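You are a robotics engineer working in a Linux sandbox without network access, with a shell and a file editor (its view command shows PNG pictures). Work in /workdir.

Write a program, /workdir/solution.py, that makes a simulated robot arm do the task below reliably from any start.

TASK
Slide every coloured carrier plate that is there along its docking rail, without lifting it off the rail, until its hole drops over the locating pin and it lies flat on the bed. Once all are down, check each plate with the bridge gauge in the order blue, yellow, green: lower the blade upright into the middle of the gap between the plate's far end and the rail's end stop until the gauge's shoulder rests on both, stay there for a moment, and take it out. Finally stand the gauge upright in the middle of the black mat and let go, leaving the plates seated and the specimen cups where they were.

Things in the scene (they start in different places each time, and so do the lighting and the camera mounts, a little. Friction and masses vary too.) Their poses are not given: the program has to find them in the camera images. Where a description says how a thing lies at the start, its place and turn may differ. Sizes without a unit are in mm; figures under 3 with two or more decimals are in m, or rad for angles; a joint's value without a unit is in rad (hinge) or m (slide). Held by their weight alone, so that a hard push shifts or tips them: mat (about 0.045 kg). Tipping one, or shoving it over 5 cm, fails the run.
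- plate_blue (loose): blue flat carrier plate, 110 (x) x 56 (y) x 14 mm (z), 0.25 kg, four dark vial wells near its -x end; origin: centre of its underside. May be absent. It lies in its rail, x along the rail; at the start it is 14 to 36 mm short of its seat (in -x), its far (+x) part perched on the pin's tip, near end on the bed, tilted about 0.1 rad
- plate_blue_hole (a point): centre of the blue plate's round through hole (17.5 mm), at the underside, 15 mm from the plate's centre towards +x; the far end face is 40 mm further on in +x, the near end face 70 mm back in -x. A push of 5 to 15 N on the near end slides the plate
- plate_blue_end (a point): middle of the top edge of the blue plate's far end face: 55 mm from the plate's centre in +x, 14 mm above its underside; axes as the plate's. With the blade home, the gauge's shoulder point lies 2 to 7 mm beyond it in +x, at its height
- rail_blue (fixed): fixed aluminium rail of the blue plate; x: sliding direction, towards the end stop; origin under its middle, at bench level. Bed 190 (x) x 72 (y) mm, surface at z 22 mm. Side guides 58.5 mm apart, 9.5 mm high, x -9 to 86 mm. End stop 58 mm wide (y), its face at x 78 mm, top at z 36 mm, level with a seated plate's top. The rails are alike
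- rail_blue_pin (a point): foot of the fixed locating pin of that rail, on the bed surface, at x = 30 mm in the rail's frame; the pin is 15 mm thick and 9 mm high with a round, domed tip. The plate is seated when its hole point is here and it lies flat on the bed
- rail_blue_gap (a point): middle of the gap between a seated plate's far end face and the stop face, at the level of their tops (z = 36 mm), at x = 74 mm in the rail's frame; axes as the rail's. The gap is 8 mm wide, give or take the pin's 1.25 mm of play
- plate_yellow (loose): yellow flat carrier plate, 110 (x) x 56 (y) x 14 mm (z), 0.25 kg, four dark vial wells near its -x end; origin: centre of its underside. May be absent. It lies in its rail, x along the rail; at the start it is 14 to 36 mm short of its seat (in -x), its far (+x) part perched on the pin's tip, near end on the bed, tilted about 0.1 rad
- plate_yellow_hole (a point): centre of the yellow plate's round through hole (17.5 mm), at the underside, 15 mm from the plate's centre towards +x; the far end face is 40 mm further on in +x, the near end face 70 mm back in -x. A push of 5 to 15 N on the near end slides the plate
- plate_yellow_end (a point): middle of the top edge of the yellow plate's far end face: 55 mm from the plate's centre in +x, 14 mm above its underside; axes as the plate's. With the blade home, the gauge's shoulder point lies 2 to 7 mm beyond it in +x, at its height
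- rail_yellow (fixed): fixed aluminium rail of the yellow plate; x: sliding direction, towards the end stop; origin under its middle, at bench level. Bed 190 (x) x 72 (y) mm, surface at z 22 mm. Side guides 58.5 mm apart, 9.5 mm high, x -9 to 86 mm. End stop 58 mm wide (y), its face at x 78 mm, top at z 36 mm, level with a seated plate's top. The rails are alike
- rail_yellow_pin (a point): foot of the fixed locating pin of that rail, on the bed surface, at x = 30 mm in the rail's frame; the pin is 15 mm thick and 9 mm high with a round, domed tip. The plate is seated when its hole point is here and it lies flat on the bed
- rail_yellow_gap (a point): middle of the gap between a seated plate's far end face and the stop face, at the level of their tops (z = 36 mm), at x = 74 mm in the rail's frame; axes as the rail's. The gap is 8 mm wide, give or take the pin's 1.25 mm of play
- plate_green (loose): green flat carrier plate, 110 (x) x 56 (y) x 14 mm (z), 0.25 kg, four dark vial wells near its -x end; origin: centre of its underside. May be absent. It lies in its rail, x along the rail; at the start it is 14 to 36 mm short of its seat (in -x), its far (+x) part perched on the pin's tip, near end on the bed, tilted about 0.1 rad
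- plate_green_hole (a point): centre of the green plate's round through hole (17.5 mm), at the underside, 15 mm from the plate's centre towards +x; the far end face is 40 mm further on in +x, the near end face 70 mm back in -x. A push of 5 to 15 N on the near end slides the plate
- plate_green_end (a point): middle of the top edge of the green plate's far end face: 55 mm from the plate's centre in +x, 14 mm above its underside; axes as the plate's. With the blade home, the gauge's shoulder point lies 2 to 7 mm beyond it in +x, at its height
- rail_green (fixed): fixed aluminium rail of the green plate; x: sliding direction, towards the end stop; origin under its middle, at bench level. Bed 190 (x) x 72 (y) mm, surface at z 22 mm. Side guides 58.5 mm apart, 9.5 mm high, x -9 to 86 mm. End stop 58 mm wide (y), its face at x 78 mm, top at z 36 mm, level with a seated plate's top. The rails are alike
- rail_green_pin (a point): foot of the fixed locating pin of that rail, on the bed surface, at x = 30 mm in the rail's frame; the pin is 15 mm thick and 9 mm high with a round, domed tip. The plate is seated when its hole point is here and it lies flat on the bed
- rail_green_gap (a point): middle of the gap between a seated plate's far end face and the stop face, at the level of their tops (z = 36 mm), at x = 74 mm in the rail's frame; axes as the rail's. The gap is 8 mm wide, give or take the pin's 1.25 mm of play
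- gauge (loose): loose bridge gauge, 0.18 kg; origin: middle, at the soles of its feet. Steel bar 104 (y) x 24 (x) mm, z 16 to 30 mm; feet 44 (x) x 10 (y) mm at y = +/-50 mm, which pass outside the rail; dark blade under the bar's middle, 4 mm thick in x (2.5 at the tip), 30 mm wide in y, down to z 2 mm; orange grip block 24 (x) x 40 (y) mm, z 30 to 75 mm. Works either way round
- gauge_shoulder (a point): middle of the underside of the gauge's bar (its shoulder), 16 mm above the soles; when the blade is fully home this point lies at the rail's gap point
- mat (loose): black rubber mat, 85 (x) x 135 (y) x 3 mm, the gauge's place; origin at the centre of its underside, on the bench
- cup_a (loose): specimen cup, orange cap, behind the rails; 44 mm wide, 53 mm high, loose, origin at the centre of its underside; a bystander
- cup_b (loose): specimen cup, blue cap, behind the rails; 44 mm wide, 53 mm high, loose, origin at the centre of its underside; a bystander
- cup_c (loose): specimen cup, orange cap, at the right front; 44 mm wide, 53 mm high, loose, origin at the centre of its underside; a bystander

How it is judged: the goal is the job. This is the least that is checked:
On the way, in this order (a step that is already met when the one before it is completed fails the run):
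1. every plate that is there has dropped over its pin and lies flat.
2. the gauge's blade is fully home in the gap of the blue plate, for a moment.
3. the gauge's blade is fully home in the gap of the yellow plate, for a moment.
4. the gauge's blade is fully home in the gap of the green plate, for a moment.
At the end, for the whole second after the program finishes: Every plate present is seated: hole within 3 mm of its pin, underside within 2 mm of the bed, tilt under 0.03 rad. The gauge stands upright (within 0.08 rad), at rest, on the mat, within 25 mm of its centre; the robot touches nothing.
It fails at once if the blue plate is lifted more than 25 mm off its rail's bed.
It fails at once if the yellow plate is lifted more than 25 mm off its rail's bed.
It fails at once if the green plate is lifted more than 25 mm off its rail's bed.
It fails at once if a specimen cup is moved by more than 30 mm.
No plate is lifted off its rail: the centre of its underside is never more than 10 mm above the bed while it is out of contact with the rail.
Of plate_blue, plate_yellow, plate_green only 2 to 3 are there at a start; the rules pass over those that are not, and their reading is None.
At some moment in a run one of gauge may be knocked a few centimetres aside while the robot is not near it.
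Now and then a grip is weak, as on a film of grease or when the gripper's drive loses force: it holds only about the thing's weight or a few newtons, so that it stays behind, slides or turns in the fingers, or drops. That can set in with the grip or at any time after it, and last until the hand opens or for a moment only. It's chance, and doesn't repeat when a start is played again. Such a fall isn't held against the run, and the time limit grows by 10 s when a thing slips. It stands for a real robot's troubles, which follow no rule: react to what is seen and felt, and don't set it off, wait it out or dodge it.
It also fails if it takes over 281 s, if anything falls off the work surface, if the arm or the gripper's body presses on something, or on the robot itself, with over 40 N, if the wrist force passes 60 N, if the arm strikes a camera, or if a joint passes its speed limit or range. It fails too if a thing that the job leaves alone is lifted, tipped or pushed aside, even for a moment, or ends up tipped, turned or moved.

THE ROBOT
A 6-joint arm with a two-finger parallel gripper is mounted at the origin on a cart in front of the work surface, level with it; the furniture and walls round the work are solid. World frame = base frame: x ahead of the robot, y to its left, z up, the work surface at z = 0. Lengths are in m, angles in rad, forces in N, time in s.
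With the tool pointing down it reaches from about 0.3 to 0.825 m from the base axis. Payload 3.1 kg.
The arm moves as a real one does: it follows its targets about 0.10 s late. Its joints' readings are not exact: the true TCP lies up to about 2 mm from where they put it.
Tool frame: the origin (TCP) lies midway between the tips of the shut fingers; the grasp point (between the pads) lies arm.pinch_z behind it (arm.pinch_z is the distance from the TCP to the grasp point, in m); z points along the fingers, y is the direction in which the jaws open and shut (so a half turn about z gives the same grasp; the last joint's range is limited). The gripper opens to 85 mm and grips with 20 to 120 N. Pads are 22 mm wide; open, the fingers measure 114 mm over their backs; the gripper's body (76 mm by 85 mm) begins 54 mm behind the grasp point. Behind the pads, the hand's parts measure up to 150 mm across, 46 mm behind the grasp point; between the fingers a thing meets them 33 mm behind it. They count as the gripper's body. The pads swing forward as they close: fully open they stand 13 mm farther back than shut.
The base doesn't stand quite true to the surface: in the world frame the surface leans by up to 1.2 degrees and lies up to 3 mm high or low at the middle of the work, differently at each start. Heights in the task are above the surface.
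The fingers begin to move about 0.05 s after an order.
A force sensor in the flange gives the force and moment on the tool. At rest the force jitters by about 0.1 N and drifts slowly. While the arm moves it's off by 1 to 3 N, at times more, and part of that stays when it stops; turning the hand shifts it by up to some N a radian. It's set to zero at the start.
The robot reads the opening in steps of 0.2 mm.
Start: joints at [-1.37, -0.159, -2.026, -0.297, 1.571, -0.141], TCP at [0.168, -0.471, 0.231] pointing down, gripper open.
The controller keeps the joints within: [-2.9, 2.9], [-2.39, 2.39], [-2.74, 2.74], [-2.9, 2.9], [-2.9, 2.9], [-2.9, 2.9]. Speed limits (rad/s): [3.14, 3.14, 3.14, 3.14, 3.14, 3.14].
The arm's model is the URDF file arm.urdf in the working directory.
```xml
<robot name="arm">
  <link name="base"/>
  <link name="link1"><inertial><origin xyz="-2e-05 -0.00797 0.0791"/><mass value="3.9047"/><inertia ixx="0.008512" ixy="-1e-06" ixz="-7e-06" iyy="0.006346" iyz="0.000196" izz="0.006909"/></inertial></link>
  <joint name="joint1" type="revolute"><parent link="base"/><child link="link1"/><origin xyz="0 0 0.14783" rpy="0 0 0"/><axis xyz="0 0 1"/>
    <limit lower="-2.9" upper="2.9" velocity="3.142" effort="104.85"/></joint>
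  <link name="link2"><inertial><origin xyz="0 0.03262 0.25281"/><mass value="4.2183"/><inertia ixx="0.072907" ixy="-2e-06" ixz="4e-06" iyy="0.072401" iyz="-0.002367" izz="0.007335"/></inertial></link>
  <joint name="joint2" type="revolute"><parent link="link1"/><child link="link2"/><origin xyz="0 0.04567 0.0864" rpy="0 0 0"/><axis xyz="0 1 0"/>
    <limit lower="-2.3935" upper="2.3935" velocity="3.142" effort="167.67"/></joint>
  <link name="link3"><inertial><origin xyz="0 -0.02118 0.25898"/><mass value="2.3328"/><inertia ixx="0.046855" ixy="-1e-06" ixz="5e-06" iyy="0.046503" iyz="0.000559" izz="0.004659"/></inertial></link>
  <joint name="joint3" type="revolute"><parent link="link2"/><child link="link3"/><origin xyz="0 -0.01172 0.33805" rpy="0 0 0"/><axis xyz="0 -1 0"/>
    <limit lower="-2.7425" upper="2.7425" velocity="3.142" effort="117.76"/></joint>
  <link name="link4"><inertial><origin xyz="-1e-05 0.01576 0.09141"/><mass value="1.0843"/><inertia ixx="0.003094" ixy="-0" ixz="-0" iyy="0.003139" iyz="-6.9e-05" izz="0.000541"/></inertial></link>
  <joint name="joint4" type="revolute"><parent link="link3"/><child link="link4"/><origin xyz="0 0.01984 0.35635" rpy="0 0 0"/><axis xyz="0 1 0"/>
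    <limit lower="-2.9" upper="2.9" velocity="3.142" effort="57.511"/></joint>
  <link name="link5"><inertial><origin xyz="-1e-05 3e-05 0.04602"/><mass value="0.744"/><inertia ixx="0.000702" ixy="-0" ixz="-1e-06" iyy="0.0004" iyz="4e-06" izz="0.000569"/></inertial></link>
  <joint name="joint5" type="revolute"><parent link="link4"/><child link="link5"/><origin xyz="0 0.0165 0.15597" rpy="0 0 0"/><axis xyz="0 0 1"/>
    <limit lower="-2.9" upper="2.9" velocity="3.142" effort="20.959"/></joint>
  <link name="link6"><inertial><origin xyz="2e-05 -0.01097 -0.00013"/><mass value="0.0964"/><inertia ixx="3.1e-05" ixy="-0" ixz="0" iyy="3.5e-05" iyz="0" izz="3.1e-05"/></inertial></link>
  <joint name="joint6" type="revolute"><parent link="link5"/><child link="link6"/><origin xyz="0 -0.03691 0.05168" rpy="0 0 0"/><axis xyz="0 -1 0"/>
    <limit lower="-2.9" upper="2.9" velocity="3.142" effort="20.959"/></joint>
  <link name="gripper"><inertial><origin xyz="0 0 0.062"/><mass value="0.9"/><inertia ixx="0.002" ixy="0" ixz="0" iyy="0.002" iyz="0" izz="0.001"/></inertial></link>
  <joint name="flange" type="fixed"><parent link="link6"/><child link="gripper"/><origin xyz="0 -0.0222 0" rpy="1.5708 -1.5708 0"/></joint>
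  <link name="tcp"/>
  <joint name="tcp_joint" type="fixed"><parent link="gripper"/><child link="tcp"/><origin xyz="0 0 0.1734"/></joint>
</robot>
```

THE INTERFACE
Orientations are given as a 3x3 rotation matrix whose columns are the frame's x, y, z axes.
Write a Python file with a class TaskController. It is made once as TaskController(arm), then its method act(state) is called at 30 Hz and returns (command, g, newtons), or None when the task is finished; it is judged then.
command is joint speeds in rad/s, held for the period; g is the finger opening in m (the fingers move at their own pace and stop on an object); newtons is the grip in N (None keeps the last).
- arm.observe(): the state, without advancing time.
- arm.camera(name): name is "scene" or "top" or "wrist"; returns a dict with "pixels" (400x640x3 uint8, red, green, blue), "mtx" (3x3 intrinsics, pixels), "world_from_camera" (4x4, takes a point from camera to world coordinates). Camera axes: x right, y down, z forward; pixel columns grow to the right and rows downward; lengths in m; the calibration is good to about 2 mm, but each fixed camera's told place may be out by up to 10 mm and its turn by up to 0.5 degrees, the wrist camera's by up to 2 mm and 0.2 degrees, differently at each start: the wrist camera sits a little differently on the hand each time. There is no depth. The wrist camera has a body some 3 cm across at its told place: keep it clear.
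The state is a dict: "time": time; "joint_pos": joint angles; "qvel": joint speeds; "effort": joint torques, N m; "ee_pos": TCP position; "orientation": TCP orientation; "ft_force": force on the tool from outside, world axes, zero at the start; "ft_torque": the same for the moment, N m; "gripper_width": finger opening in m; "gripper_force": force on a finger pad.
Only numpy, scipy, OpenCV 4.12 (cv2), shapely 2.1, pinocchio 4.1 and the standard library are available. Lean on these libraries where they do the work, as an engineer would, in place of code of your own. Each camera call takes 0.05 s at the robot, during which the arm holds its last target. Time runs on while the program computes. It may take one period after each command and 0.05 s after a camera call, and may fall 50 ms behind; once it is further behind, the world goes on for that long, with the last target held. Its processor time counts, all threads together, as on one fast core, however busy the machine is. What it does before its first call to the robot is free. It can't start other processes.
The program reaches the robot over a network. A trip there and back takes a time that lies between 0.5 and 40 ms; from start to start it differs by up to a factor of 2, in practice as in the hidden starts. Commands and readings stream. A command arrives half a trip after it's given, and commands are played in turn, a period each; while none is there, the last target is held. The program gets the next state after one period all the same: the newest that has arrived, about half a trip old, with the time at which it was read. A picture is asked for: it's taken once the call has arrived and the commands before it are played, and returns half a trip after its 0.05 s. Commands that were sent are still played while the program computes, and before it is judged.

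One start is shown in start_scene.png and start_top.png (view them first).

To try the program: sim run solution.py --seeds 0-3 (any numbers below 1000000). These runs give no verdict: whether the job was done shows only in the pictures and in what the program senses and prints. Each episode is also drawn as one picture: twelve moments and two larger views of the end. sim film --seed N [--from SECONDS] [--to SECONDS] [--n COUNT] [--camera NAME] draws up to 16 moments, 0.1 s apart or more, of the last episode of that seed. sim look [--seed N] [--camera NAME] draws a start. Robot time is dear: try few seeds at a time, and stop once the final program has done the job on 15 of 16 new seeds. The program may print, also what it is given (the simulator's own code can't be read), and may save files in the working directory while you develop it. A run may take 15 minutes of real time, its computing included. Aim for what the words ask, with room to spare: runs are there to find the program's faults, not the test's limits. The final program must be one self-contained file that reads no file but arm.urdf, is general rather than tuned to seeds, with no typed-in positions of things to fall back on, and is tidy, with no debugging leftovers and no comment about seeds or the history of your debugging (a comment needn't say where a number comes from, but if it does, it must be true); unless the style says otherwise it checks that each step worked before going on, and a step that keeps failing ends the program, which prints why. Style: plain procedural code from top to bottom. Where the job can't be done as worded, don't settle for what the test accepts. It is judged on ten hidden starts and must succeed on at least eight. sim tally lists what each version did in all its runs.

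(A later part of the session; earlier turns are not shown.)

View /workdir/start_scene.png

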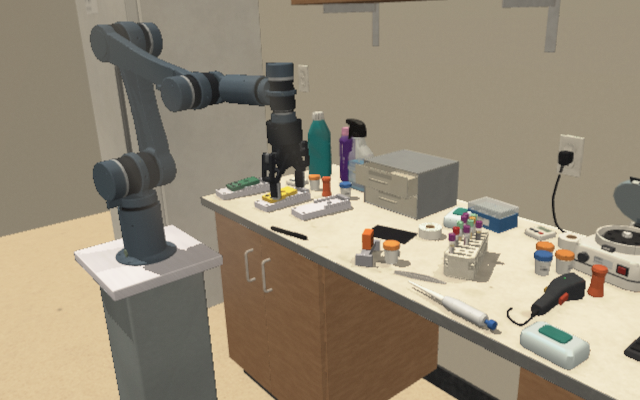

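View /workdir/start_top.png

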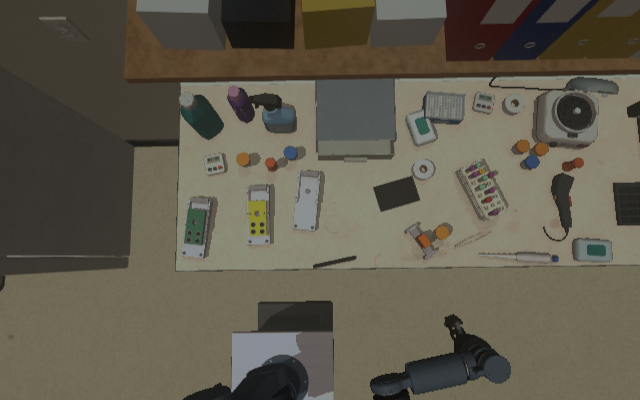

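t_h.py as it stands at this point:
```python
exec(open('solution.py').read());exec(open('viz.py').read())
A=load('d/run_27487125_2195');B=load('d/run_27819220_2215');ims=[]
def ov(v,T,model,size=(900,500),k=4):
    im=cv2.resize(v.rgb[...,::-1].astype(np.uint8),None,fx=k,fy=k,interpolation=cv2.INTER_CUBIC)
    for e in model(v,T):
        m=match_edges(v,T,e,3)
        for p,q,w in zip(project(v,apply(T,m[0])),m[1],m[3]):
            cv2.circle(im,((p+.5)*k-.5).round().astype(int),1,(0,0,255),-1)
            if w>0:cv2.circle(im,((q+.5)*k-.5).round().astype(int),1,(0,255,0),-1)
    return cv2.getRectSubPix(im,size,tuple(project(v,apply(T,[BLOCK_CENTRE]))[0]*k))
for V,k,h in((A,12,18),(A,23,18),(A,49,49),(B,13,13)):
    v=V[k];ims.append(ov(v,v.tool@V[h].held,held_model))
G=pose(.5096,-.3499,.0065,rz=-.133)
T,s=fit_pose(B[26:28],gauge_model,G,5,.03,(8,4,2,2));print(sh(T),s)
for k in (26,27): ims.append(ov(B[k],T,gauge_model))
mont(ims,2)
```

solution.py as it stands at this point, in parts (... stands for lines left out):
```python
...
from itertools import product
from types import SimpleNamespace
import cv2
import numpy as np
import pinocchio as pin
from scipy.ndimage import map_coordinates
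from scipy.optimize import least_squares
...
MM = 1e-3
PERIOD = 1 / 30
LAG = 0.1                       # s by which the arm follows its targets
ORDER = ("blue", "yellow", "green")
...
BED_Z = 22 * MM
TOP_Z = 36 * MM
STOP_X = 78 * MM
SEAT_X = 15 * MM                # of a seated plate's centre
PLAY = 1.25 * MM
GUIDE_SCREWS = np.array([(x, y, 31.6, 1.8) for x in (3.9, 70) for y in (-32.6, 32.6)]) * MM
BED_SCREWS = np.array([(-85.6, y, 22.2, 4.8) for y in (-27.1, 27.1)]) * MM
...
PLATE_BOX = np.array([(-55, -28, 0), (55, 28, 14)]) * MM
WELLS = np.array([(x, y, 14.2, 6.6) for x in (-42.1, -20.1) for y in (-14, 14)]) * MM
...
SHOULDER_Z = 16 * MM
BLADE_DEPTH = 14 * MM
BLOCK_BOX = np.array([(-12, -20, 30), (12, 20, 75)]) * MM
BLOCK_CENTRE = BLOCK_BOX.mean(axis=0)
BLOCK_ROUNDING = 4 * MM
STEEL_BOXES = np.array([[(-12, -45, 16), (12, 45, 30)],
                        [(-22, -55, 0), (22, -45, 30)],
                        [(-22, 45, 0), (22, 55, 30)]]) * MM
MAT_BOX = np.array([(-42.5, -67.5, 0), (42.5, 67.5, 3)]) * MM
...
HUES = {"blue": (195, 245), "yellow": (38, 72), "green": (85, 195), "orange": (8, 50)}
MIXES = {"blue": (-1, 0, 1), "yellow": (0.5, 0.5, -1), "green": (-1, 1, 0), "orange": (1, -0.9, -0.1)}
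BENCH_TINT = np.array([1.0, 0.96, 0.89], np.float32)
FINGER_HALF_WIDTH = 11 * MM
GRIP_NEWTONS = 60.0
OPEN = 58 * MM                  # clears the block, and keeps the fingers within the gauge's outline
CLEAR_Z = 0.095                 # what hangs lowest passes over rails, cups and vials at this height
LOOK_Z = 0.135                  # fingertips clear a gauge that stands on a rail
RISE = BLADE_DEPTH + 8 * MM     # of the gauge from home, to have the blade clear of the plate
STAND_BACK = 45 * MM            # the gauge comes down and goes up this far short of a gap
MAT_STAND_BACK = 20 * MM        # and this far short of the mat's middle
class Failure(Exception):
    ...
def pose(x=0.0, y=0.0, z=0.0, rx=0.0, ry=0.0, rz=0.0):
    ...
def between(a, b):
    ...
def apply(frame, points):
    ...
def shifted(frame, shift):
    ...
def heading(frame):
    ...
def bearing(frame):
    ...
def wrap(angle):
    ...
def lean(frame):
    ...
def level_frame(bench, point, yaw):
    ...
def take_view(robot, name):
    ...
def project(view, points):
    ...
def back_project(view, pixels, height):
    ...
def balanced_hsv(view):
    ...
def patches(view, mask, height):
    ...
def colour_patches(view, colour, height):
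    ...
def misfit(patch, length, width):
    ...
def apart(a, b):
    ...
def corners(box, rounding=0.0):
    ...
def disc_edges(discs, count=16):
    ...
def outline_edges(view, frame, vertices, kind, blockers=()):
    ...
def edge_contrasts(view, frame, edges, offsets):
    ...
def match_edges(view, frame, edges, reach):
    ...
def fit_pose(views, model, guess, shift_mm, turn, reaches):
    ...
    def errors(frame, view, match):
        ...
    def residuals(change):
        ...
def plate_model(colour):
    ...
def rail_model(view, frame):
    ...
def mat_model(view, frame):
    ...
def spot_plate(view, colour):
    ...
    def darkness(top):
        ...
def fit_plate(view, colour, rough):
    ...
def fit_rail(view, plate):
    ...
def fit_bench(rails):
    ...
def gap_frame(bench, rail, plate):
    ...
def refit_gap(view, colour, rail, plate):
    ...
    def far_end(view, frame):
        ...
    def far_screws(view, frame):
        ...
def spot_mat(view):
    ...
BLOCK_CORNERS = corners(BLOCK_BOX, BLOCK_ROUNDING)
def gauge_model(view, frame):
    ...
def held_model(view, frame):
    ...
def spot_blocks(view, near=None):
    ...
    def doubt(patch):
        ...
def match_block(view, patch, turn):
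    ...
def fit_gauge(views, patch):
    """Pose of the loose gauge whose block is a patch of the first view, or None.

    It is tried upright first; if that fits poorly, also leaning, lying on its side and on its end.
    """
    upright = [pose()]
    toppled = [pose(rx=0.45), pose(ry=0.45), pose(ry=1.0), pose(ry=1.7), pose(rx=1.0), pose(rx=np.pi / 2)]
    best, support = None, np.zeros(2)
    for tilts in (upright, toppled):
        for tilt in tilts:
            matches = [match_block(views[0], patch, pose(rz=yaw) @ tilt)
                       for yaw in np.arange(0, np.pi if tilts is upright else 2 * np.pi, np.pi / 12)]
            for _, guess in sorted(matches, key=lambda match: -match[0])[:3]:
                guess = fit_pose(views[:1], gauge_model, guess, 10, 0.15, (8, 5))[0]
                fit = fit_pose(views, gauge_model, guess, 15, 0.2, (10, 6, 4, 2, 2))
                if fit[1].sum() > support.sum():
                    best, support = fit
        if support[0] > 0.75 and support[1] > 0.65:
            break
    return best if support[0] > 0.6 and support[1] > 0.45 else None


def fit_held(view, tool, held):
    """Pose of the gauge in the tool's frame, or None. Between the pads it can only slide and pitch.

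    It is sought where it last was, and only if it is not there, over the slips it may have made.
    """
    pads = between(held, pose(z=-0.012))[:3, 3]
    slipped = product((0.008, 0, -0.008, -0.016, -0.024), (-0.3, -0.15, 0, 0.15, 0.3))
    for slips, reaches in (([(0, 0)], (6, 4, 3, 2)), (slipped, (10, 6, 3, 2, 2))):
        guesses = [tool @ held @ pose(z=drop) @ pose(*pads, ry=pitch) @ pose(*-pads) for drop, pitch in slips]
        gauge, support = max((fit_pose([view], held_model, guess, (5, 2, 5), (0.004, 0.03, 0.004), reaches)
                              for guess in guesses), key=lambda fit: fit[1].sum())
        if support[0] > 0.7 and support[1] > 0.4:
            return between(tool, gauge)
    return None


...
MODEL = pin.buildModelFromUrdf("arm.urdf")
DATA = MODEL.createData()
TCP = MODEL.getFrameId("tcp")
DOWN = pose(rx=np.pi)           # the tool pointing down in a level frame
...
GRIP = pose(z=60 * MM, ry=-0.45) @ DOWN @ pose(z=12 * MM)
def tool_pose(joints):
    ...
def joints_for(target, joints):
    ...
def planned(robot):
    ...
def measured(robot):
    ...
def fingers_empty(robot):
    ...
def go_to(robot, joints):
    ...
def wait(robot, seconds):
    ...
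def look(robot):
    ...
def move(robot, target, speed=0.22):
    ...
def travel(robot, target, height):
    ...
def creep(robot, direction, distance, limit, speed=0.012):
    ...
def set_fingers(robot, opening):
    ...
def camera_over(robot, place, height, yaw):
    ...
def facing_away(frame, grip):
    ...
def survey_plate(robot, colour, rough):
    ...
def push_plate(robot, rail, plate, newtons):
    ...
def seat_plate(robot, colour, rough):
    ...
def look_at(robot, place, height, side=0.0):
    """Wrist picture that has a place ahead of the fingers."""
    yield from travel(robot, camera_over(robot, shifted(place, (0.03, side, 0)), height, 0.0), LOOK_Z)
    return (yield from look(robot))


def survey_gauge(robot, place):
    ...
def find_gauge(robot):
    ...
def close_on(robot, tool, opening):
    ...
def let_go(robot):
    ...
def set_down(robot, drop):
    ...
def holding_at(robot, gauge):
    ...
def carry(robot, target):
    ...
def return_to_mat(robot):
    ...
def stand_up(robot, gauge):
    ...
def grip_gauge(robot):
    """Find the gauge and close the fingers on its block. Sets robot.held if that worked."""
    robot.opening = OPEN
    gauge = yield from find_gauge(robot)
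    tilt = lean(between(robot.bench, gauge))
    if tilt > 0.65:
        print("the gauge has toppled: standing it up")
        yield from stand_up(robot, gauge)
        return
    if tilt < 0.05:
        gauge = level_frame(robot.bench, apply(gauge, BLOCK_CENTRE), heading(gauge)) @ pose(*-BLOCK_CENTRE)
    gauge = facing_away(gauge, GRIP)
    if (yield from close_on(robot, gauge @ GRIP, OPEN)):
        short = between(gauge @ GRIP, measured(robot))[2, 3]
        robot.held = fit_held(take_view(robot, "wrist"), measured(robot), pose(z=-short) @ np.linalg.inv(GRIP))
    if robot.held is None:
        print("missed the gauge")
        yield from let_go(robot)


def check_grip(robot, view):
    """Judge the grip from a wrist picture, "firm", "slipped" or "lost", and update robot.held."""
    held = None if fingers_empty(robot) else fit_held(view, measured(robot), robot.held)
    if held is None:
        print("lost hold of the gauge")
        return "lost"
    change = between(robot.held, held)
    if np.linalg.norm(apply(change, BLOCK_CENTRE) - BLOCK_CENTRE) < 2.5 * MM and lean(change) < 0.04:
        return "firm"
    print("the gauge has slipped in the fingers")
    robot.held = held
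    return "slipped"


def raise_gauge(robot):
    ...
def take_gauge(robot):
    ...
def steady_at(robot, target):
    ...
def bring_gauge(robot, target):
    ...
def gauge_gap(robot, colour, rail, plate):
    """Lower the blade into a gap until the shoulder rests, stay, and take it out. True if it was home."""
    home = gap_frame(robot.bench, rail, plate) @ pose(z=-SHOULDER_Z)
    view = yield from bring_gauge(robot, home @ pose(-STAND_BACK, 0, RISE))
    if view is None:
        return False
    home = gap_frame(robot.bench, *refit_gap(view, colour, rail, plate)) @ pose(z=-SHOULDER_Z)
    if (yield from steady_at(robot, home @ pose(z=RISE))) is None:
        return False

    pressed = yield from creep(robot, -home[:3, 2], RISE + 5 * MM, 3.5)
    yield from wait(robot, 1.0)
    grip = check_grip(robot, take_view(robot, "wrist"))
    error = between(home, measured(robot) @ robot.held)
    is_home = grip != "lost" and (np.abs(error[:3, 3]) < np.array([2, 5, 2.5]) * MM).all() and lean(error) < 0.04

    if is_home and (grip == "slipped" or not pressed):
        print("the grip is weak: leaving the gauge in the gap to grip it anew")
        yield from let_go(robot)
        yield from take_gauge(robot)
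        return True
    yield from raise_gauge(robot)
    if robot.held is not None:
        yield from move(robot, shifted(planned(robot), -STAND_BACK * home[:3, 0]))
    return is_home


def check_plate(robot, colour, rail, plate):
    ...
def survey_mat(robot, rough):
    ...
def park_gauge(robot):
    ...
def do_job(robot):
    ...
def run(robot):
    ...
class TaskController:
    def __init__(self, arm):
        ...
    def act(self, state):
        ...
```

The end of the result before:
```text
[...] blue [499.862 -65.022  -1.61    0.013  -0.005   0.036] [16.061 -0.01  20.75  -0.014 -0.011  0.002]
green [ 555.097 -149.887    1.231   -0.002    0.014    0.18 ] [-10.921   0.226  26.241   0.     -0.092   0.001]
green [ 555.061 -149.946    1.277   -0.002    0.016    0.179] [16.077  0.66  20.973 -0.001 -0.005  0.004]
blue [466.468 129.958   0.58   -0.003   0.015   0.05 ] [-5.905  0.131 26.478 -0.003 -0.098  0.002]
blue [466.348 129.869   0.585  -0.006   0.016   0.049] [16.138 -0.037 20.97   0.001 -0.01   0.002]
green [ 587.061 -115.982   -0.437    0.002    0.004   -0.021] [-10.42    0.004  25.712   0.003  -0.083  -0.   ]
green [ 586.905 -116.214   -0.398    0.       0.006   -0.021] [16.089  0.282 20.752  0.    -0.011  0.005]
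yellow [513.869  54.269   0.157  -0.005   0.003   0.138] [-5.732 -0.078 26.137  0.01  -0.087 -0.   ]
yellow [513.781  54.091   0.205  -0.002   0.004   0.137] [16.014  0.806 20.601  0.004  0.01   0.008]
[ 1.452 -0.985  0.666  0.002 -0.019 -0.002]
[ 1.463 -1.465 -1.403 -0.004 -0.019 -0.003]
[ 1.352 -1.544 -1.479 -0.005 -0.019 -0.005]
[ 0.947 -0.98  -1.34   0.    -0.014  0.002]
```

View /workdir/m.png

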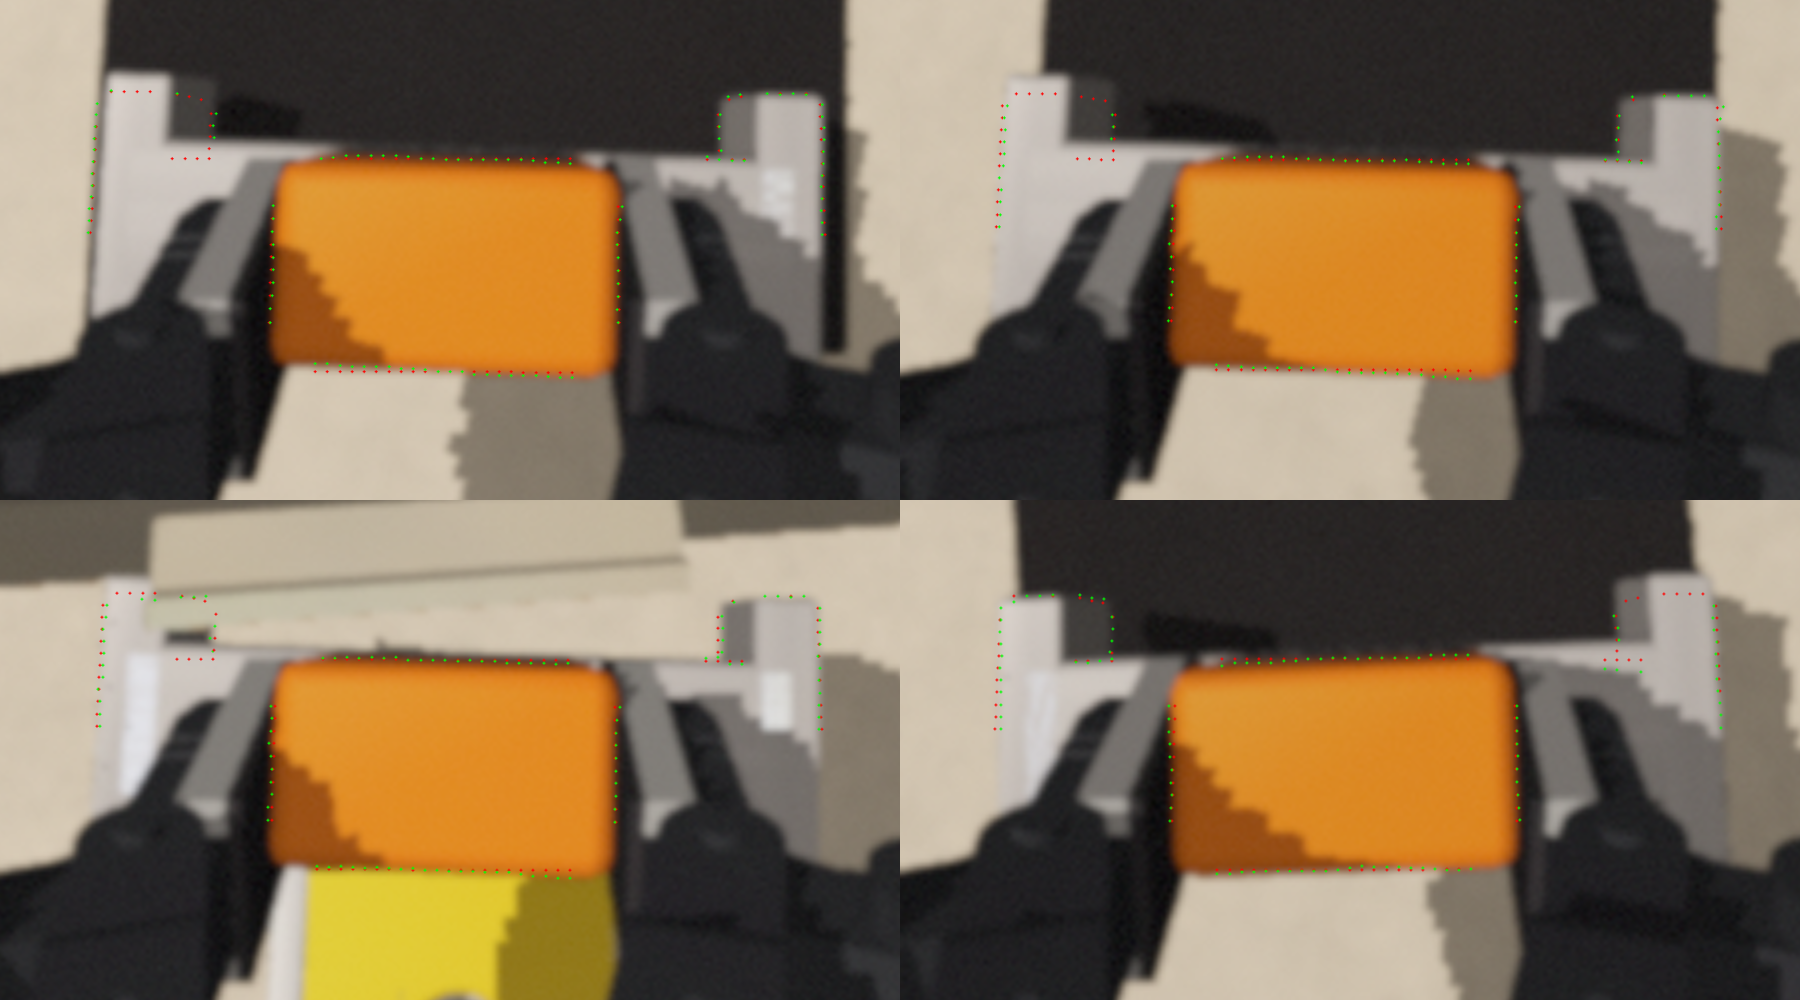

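```bash
cd /workdir; python - <<'E'
exec(open('ed.py').read());load_('solution.py')
rep("(0.004, 0.03, 0.004), reaches","(0.01, 0.03, 0.03), reaches")
rep("if support[0] > 0.7 and support[1] > 0.4:","if support[0] > 0.6 and support.sum() > 1.25:")
rep("Between the pads it can only slide and pitch.","Between the pads it can mainly slide and pitch.")
rep("if fit[1].sum() > support.sum():","if fit[1].sum() > support.sum() and -0.03 < apply(fit[0], BLOCK_CENTRE)[2] < 0.13:")
rep("if support[0] > 0.75 and support[1] > 0.65:","if support.sum() > 1.55:")
rep("support[0] > 0.6 and support[1] > 0.45 else","support.min() > 0.45 and support.sum() > 1.25 else")
rep("tilt < 0.05","tilt < 0.07")
rep('''    if np.linalg.norm(apply(change, BLOCK_CENTRE) - BLOCK_CENTRE) < 2.5 * MM and lean(change) < 0.04:
        return "firm"
''','''    if abs(change[0, 3]) < 1.8 * MM and abs(change[2, 3]) < 3.5 * MM and lean(change) < 0.04:
        robot.held = robot.held @ pin.exp6(0.4 * pin.log6(change).vector).homogeneous
        return "firm"
''')
rep('"slipped" or "lost", and update robot.held."""','"slipped" or "lost". Refines or renews robot.held."""')
rep("RISE + 5 * MM, 3.5","RISE + 7 * MM, 3.5")
rep("np.array([2, 5, 2.5]) * MM","np.array([2.5, 5, 4]) * MM")
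rep("(0.03, side, 0)","(0.015, side, 0)")
save()
E
sed -i 's/RISE-5\*MM/RISE-7*MM/' devtail.py
cat solution.py devtail.py > dev.py; sim run dev.py --seeds 2 & sim run dev.py --seeds 17 & sim run dev.py --seeds 20 & wait
```

```text
seed 20: ran (82.43 s, 1.0 s of it while the program computed)
  peaks (forces smoothed over 0.04 s; joint_speed as a share of its limit): {'wrist_N': 17.04, 'joint_speed': 0.66}
  printed:
    [0.0] d/run_28170322_2338
    [4.9] rail 2 [ 522.781 -181.109    0.389   -0.005   -0.016   -0.031] [1.   0.91] plate [-20.057   0.203  26.577   0.002  -0.092  -0.001]
    [15.0]   push True 5.6 z -0.0 q3 -2.28
    [18.0] rail 3 [ 522.648 -181.333    0.018   -0.004   -0.014   -0.032] [0.94 1.  ] plate [16.322  0.686 22.222  0.    -0.018  0.006]
    [18.0] blue plate seated
    [19.7] rail 4 [500.774 -23.343  -1.76   -0.005  -0.015   0.071] [1. 1.] plate [-19.167   0.169  27.263   0.007  -0.094  -0.001]
    [29.7]   push True 5.5 z -0.0 q3 -2.45
    [32.8] rail 5 [500.629 -23.673  -2.34   -0.005  -0.01    0.071] [0.95 1.  ] plate [16.378  0.579 23.113  0.002 -0.025  0.002]
    [32.8] yellow plate seated
    [32.8] bench [ 0.     0.    -8.877 -0.012 -0.013 -0.   ]
    [37.6] gauge 7 6 [ 412.615 -331.233    2.851    0.041   -0.011    2.625] [0.97 0.71]
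    [40.1] gauge 9 6 [ 414.253 -332.388    1.603    0.002    0.       2.591] [0.85 0.83]
    [44.9] held 10 1 [-0.579 -0.946 -0.67   0.001 -0.001 -0.006] [1.   0.88]
    [46.5] held 11 1 [-0.588 -0.996 -0.249  0.     0.    -0.005] [1.   0.81]
    [49.1] held 12 1 [-1.174 -1.374  0.247 -0.006  0.009 -0.002] [1.   0.74]
    [50.3] held 13 1 [-0.859 -1.027  0.37  -0.002  0.006 -0.002] [1.   0.83]
    [50.3] refit 13 [array([0.94]), array([0.97])] [ 1.137 -0.218] [ 0.94  -0.093] gap 6.93
    [51.5] held 14 1 [-0.874 -1.12   0.573 -0.002  0.004 -0.003] [1.   0.83]
    [54.3]   insert True lat [ 0.1 -0.1 -0.3 -0.   0.1  0.1  0.1  0.1  0.1  0.2  0.9] Fx [ 0.3 -0.2  0.5  0.4 -0.2] rest [-4.3  2.1  8.8] end [  1.1   0.1 -21. ]
    [55.3] held 15 1 [-1.216 -1.159  0.638 -0.003  0.009 -0.001] [1.   0.81]
    [57.0] held 16 1 [-1.031 -1.234  0.539 -0.004  0.006 -0.001] [1.   0.74]
    [57.5] blue plate checked
    [59.8] held 17 1 [-0.997 -1.338 -0.345 -0.006  0.003 -0.002] [0.92 0.84]
    [61.0] held 18 1 [-0.641 -1.155 -0.338 -0.004  0.    -0.003] [1.   0.86]
    [61.0] refit 18 [array([0.98]), array([0.97])] [ 1.299 -0.088] [ 1.366 -0.082] gap 6.73
    [62.2] held 19 1 [-0.988 -1.287 -0.317 -0.005  0.008 -0.001] [1.   0.78]
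    [65.0]   insert True lat [ 0.  -0.2 -0.3 -0.1  0.   0.1  0.1  0.1  0.1  0.1] Fx [0.3 0.4 0.3 0.5 0.3] rest [-3.5  0.8  7.2] end [  0.8   0.4 -20.7]
    [66.0] held 20 1 [-1.122 -0.936 -0.286 -0.001  0.01   0.001] [1.   0.81]
    [67.7] held 21 1 [-1.017 -1.268 -0.432 -0.005  0.008 -0.002] [1.   0.83]
    [68.2] yellow plate checked
    [71.2] held 22 1 [-1.13  -1.154 -0.371 -0.003  0.011 -0.   ] [1.   0.92]
    [72.5] held 23 1 [-0.922 -1.     0.175 -0.001  0.008 -0.002] [1.   0.98]
    [78.2] gauge 25 6 [ 579.962 -380.905    8.222   -0.004   -0.022    0.144] [0.84 0.86]
    [80.8] gauge 27 6 [ 579.887 -380.98     7.717   -0.001   -0.02     0.144] [0.94 0.9 ]
    [80.8] done: the gauge stands on the mat
seed 17: ran (81.01 s, 0.88 s of it while the program computed)
  peaks (forces smoothed over 0.04 s; joint_speed as a share of its limit): {'wrist_N': 19.16, 'joint_speed': 0.65}
  printed:
    [0.0] d/run_28170322_2337
    [5.2] rail 2 [ 552.189 -111.698    0.987    0.014   -0.009    0.084] [0.98 1.  ] plate [-17.273  -0.015  25.874   0.01   -0.086   0.001]
    [15.3]   push True 6.0 z -0.1 q3 -2.24
    [18.4] rail 3 [ 552.003 -111.764    0.933    0.015   -0.008    0.084] [1. 1.] plate [16.23   0.456 21.255 -0.002 -0.013  0.007]
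    [18.4] yellow plate seated
    [19.9] rail 4 [524.78   15.904   3.162   0.012  -0.008  -0.103] [1. 1.] plate [-2.794 -0.012 25.751  0.013 -0.095  0.001]
    [28.6]   push True 5.8 z -0.1 q3 -2.37
    [31.6] rail 5 [524.684  15.841   3.187   0.01   -0.006  -0.103] [1. 1.] plate [16.137 -0.07  20.517  0.002 -0.01   0.003]
    [31.6] blue plate seated
    [31.6] bench [ 0.     0.    -0.762  0.018 -0.007 -0.   ]
    [36.5] gauge 7 6 [ 474.064 -433.674   -2.906    0.027    0.018   -0.282] [0.87 0.9 ]
    [39.2] gauge 9 6 [ 474.56  -434.588   -3.852    0.018    0.003   -0.288] [0.78 0.83]
    [43.7] held 10 1 [-0.869 -0.749  0.331 -0.004 -0.003 -0.002] [1.   0.77]
    [45.4] held 11 1 [-0.766 -0.689  0.331 -0.002 -0.005 -0.003] [1.   0.72]
    [48.9] held 12 1 [-1.346 -1.043  1.753 -0.007  0.006 -0.005] [0.97 0.64]
    [50.1] held 13 1 [-1.241 -0.874  1.259 -0.005  0.004 -0.002] [1.   0.79]
    [50.1] refit 13 [array([0.92]), array([1.])] [2.179 1.455] [1.443 1.503] gap 7.43
    [51.3] held 14 1 [-1.331 -0.726  0.838 -0.003  0.001 -0.009] [1.   0.77]
    [54.0]   insert True lat [ 0.  -0.3 -0.3 -0.1  0.   0.1  0.   0.   0.   0.1] Fx [0.4 0.1 0.8 0.4 0.8] rest [-0.1  0.6  4.9] end [  0.8  -0.6 -20.5]
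    [55.0] held 15 1 [-1.278 -0.67   0.838 -0.002  0.001 -0.009] [1.   0.83]
    [56.7] held 16 1 [-1.316 -0.707  0.848 -0.002  0.001 -0.01 ] [1.   0.79]
    [57.3] blue plate checked
    [59.4] held 17 1 [-0.875 -0.716  1.009 -0.004 -0.004 -0.004] [0.98 0.7 ]
    [60.6] held 18 1 [-0.499 -0.81   0.52  -0.005 -0.009 -0.003] [0.97 0.74]
    [60.6] refit 18 [array([0.96]), array([0.97])] [2.074 1.512] [1.907 1.852] gap 6.9
    [61.7] held 19 1 [-0.402 -0.714  0.45  -0.004 -0.01  -0.005] [0.95 0.75]
    [64.5]   insert True lat [-0.1 -0.4 -0.7 -0.2 -0.2 -0.2 -0.1 -0.1 -0.1 -0.1] Fx [1.  0.2 0.1 0.7 0.2] rest [0.  0.  4.5] end [  0.7  -0.7 -20.3]
    [65.5] held 20 1 [-0.808 -0.714  0.511 -0.004 -0.004 -0.01 ] [0.98 0.79]
    [67.2] held 21 1 [-0.58  -0.744  0.46  -0.004 -0.007 -0.005] [0.95 0.77]
    [67.7] yellow plate checked
    [70.1] held 22 1 [-1.018 -0.707  0.962 -0.003  0.002 -0.006] [1.   0.91]
    [71.4] held 23 1 [-1.07  -0.469  1.188 -0.     0.003 -0.006] [1. 1.]
    [76.9] gauge 25 6 [ 632.178 -290.754    3.552    0.019   -0.014    0.074] [1.   0.84]
    [79.5] gauge 27 6 [ 632.083 -291.362    2.9      0.011   -0.014    0.075] [0.88 0.86]
    [79.5] done: the gauge stands on the mat
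seed 20 drawn, picture: /workdir/pics/film_9_20.png
1 run
seed 17 drawn, picture: /workdir/pics/film_10_17.png
1 run
seed 2: ran (110.55 s, 1.82 s of it while the program computed)
  peaks (forces smoothed over 0.04 s; joint_speed as a share of its limit): {'wrist_N': 21.52, 'joint_speed': 0.65}
  printed:
    [0.0] d/run_28170618_2339
    [5.0] rail 2 [ 571.502 -231.112   -3.835    0.01    -0.006   -0.081] [1. 1.] plate [-17.274  -0.243  25.496  -0.002  -0.077  -0.001]
    [14.9]   push True 6.3 z -0.1 q3 -2.06
    [17.9] rail 3 [ 571.397 -231.138   -3.863    0.011   -0.007   -0.081] [1. 1.] plate [16.181  0.04  21.064 -0.006 -0.007  0.014]
    [17.9] yellow plate seated
    [19.7] rail 4 [499.959 -64.97   -1.42    0.014  -0.008   0.036] [1. 1.] plate [-12.199  -0.245  24.977  -0.002  -0.076  -0.   ]
    [29.2]   push True 6.5 z -0.1 q3 -2.43
    [32.2] rail 5 [499.872 -65.087  -1.559   0.011  -0.005   0.036] [1. 1.] plate [16.094 -0.05  20.829 -0.014 -0.018 -0.   ]
    [32.2] blue plate seated
    [34.0] rail 6 [460.008 118.448   1.015   0.011  -0.005  -0.023] [0.98 1.  ] plate [-14.483  -0.217  25.114   0.001  -0.075  -0.001]
    [43.5]   push True 6.2 z -0.1 q3 -2.51
    [46.5] rail 7 [459.974 118.457   1.113   0.011  -0.006  -0.024] [1. 1.] plate [16.026 -0.254 20.451 -0.01  -0.007 -0.003]
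    [46.5] green plate seated
    [46.5] bench [ 0.     0.    -3.39   0.016 -0.006  0.   ]
    [51.9] gauge 9 42 [ 451.914 -419.514  -19.358    0.019   -0.01     2.632] [0.79 0.69]
    [55.3] gauge 11 6 [ 451.467 -415.976   -6.772    0.013   -0.026    2.633] [0.83 0.79]
    [60.0] held 12 1 [-0.804 -1.181 -0.088 -0.001  0.005 -0.006] [0.94 0.85]
    [61.6] held 13 1 [-1.127 -1.676 -1.493 -0.004  0.007 -0.001] [0.84 0.76]
    [64.8] held 14 1 [-1.409 -1.767 -0.053 -0.01   0.013  0.002] [0.97 0.81]
    [66.0] held 15 1 [-1.382 -1.492  0.449 -0.006  0.012  0.002] [1.   0.62]
    [66.0] refit 15 [array([0.96]), array([0.97])] [ 0.705 -1.839] [ 0.219 -2.043] gap 7.29
    [67.2] held 16 1 [-1.238 -1.74  -0.548 -0.01   0.005  0.002] [0.94 0.75]
    [70.0]   insert True lat [-0.  -0.4 -0.4 -0.2 -0.1 -0.1 -0.1 -0.  -0.1 -0.1  0.3] Fx [ 0.7  0.9  0.9  0.9 -0. ] rest [-0.3 -0.3  4.4] end [  0.6  -0.6 -21.8]
    [71.0] held 17 1 [-1.259 -1.825 -0.29  -0.011  0.006  0.001] [0.95 0.71]
    [72.7] held 18 1 [-1.258 -1.741 -0.589 -0.011  0.006  0.001] [0.94 0.81]
    [73.2] blue plate checked
    [75.5] held 19 1 [-1.251 -1.769 -0.805 -0.011  0.006  0.002] [0.7  0.81]
    [76.8] held 20 1 [-0.889 -1.661 -1.641 -0.015  0.001  0.004] [0.83 0.82]
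    [76.8] refit 20 [array([0.96]), array([1.])] [ 0.781 -1.92 ] [ 0.274 -2.043] gap 7.2
    [77.9] held 21 1 [-0.09  -1.526 -1.662 -0.014 -0.009 -0.005] [0.84 0.76]
    [80.9]   insert True lat [-0.1 -0.3 -0.7 -0.2 -0.2 -0.2 -0.2 -0.1 -0.2 -0.2 -0.2] Fx [ 0.1  0.3  0.6  0.4 -0. ] rest [0.1 0.  4.1] end [  0.5  -0.7 -22.6]
    [81.9] held 22 1 [-0.524 -1.581 -1.634 -0.013 -0.003 -0.   ] [0.83 0.64]
    [83.5] held 23 1 [-0.035 -1.502 -1.643 -0.014 -0.01  -0.006] [0.83 0.73]
    [84.1] yellow plate checked
    [87.1] held 24 1 [-1.366 -1.864 -0.084 -0.012  0.011  0.003] [0.97 0.77]
    [88.3] held 25 1 [-1.315 -1.737  0.026 -0.01   0.011  0.002] [0.98 0.75]
    [88.3] refit 25 [array([0.96]), array([1.])] [ 0.729 -1.793] [ 0.319 -1.86 ] gap 7.16
    [89.5] held 26 1 [-1.131 -1.702 -0.757 -0.011  0.004  0.002] [0.92 0.84]
    [92.4]   insert True lat [ 0.1 -0.2 -0.2 -0.   0.1  0.1  0.2  0.2  0.2  0.2  0.2] Fx [1.5 1.  0.7 0.8 1.1] rest [ 0.3 -0.5  4.5] end [  1.   -0.7 -22.5]
    [93.4] held 27 1 [-0.936 -1.679 -0.611 -0.01   0.001  0.004] [0.95 0.86]
    [95.0] held 28 1 [-1.084 -1.646 -0.48  -0.01   0.003  0.002] [0.94 0.87]
    [95.6] green plate checked
    [99.3] held 29 1 [-1.257 -1.763 -0.439 -0.011  0.013  0.003] [0.97 0.87]
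    [100.6] held 30 1 [-0.77  -1.487 -0.309 -0.006  0.005 -0.004] [0.95 0.98]
    [106.4] gauge 32 6 [ 570.82  -395.1     -0.143    0.018   -0.016    0.215] [1.   0.87]
    [109.0] gauge 34 6 [ 570.903 -395.853    3.034   -0.007   -0.011    0.216] [0.71 0.92]
    [109.0] done: the gauge stands on the mat
seed 2 drawn, picture: /workdir/pics/film_11_2.png
1 run
```

View /workdir/pics/film_10_17.png

```bash
cd /workdir; sim film --seed 20 --from 51.5 --to 57 --n 4 --camera scene; cat > t_h.py <<'E'
exec(open('solution.py').read());exec(open('viz.py').read())
A=load('d/run_28170322_2338');B=load('d/run_28170618_2339');ims=[]
for V,k in ((A,5),(A,13),(A,15),(B,20),(B,22),(B,15)):
    ims.append(cv2.resize(V[k].rgb[60:280,160:480,::-1].astype(np.uint8),None,fx=3,fy=3,interpolation=cv2.INTER_CUBIC))
mont(ims,2)
E
python t_h.py
```

View /workdir/m.png

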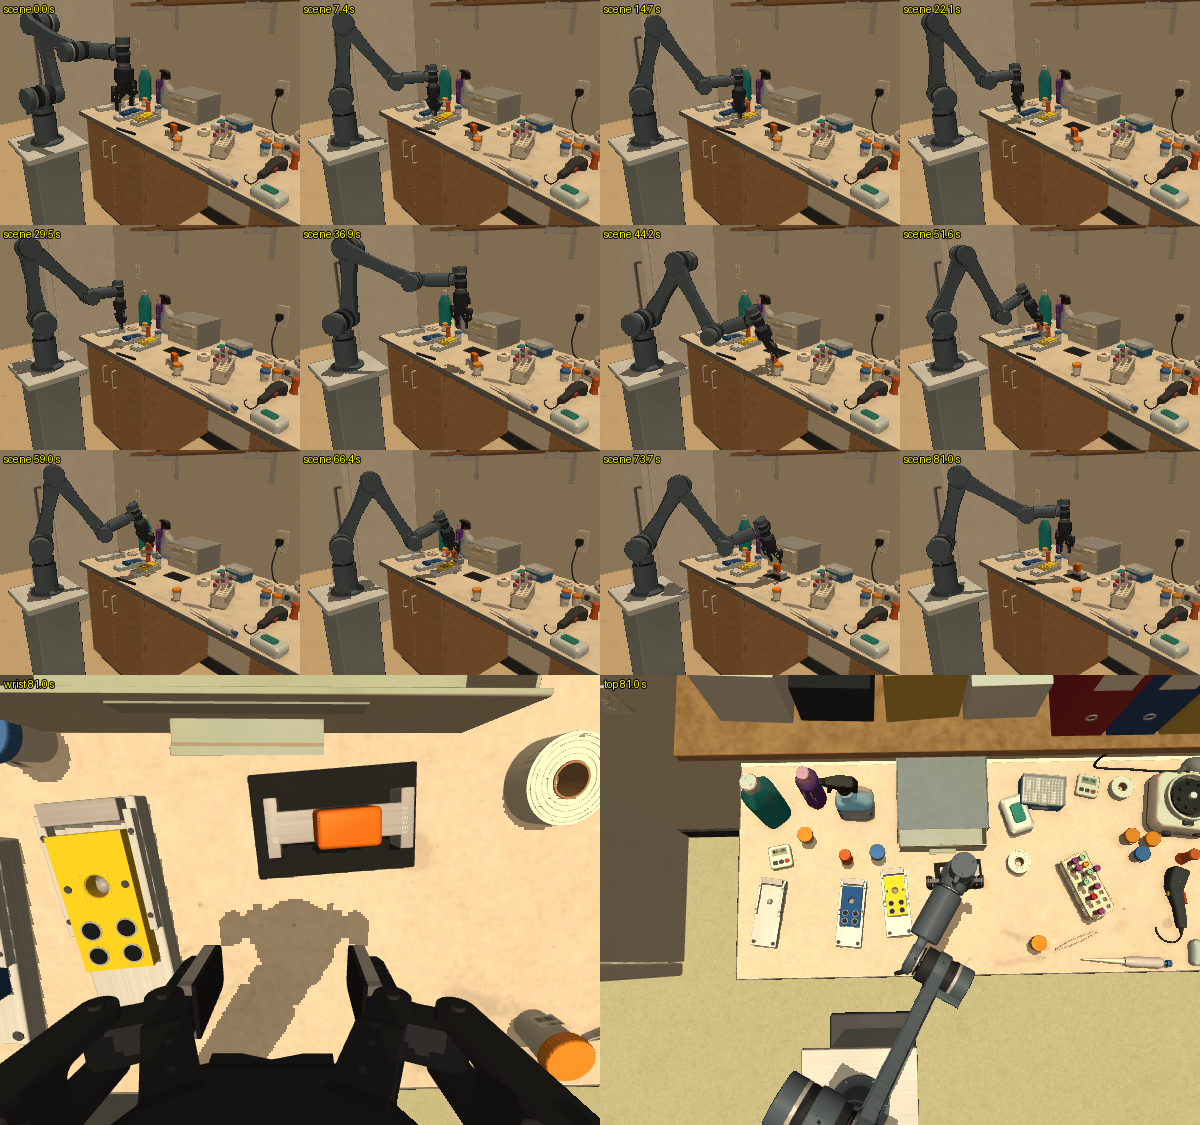

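```text
picture: /workdir/pics/part_2_20.png
```

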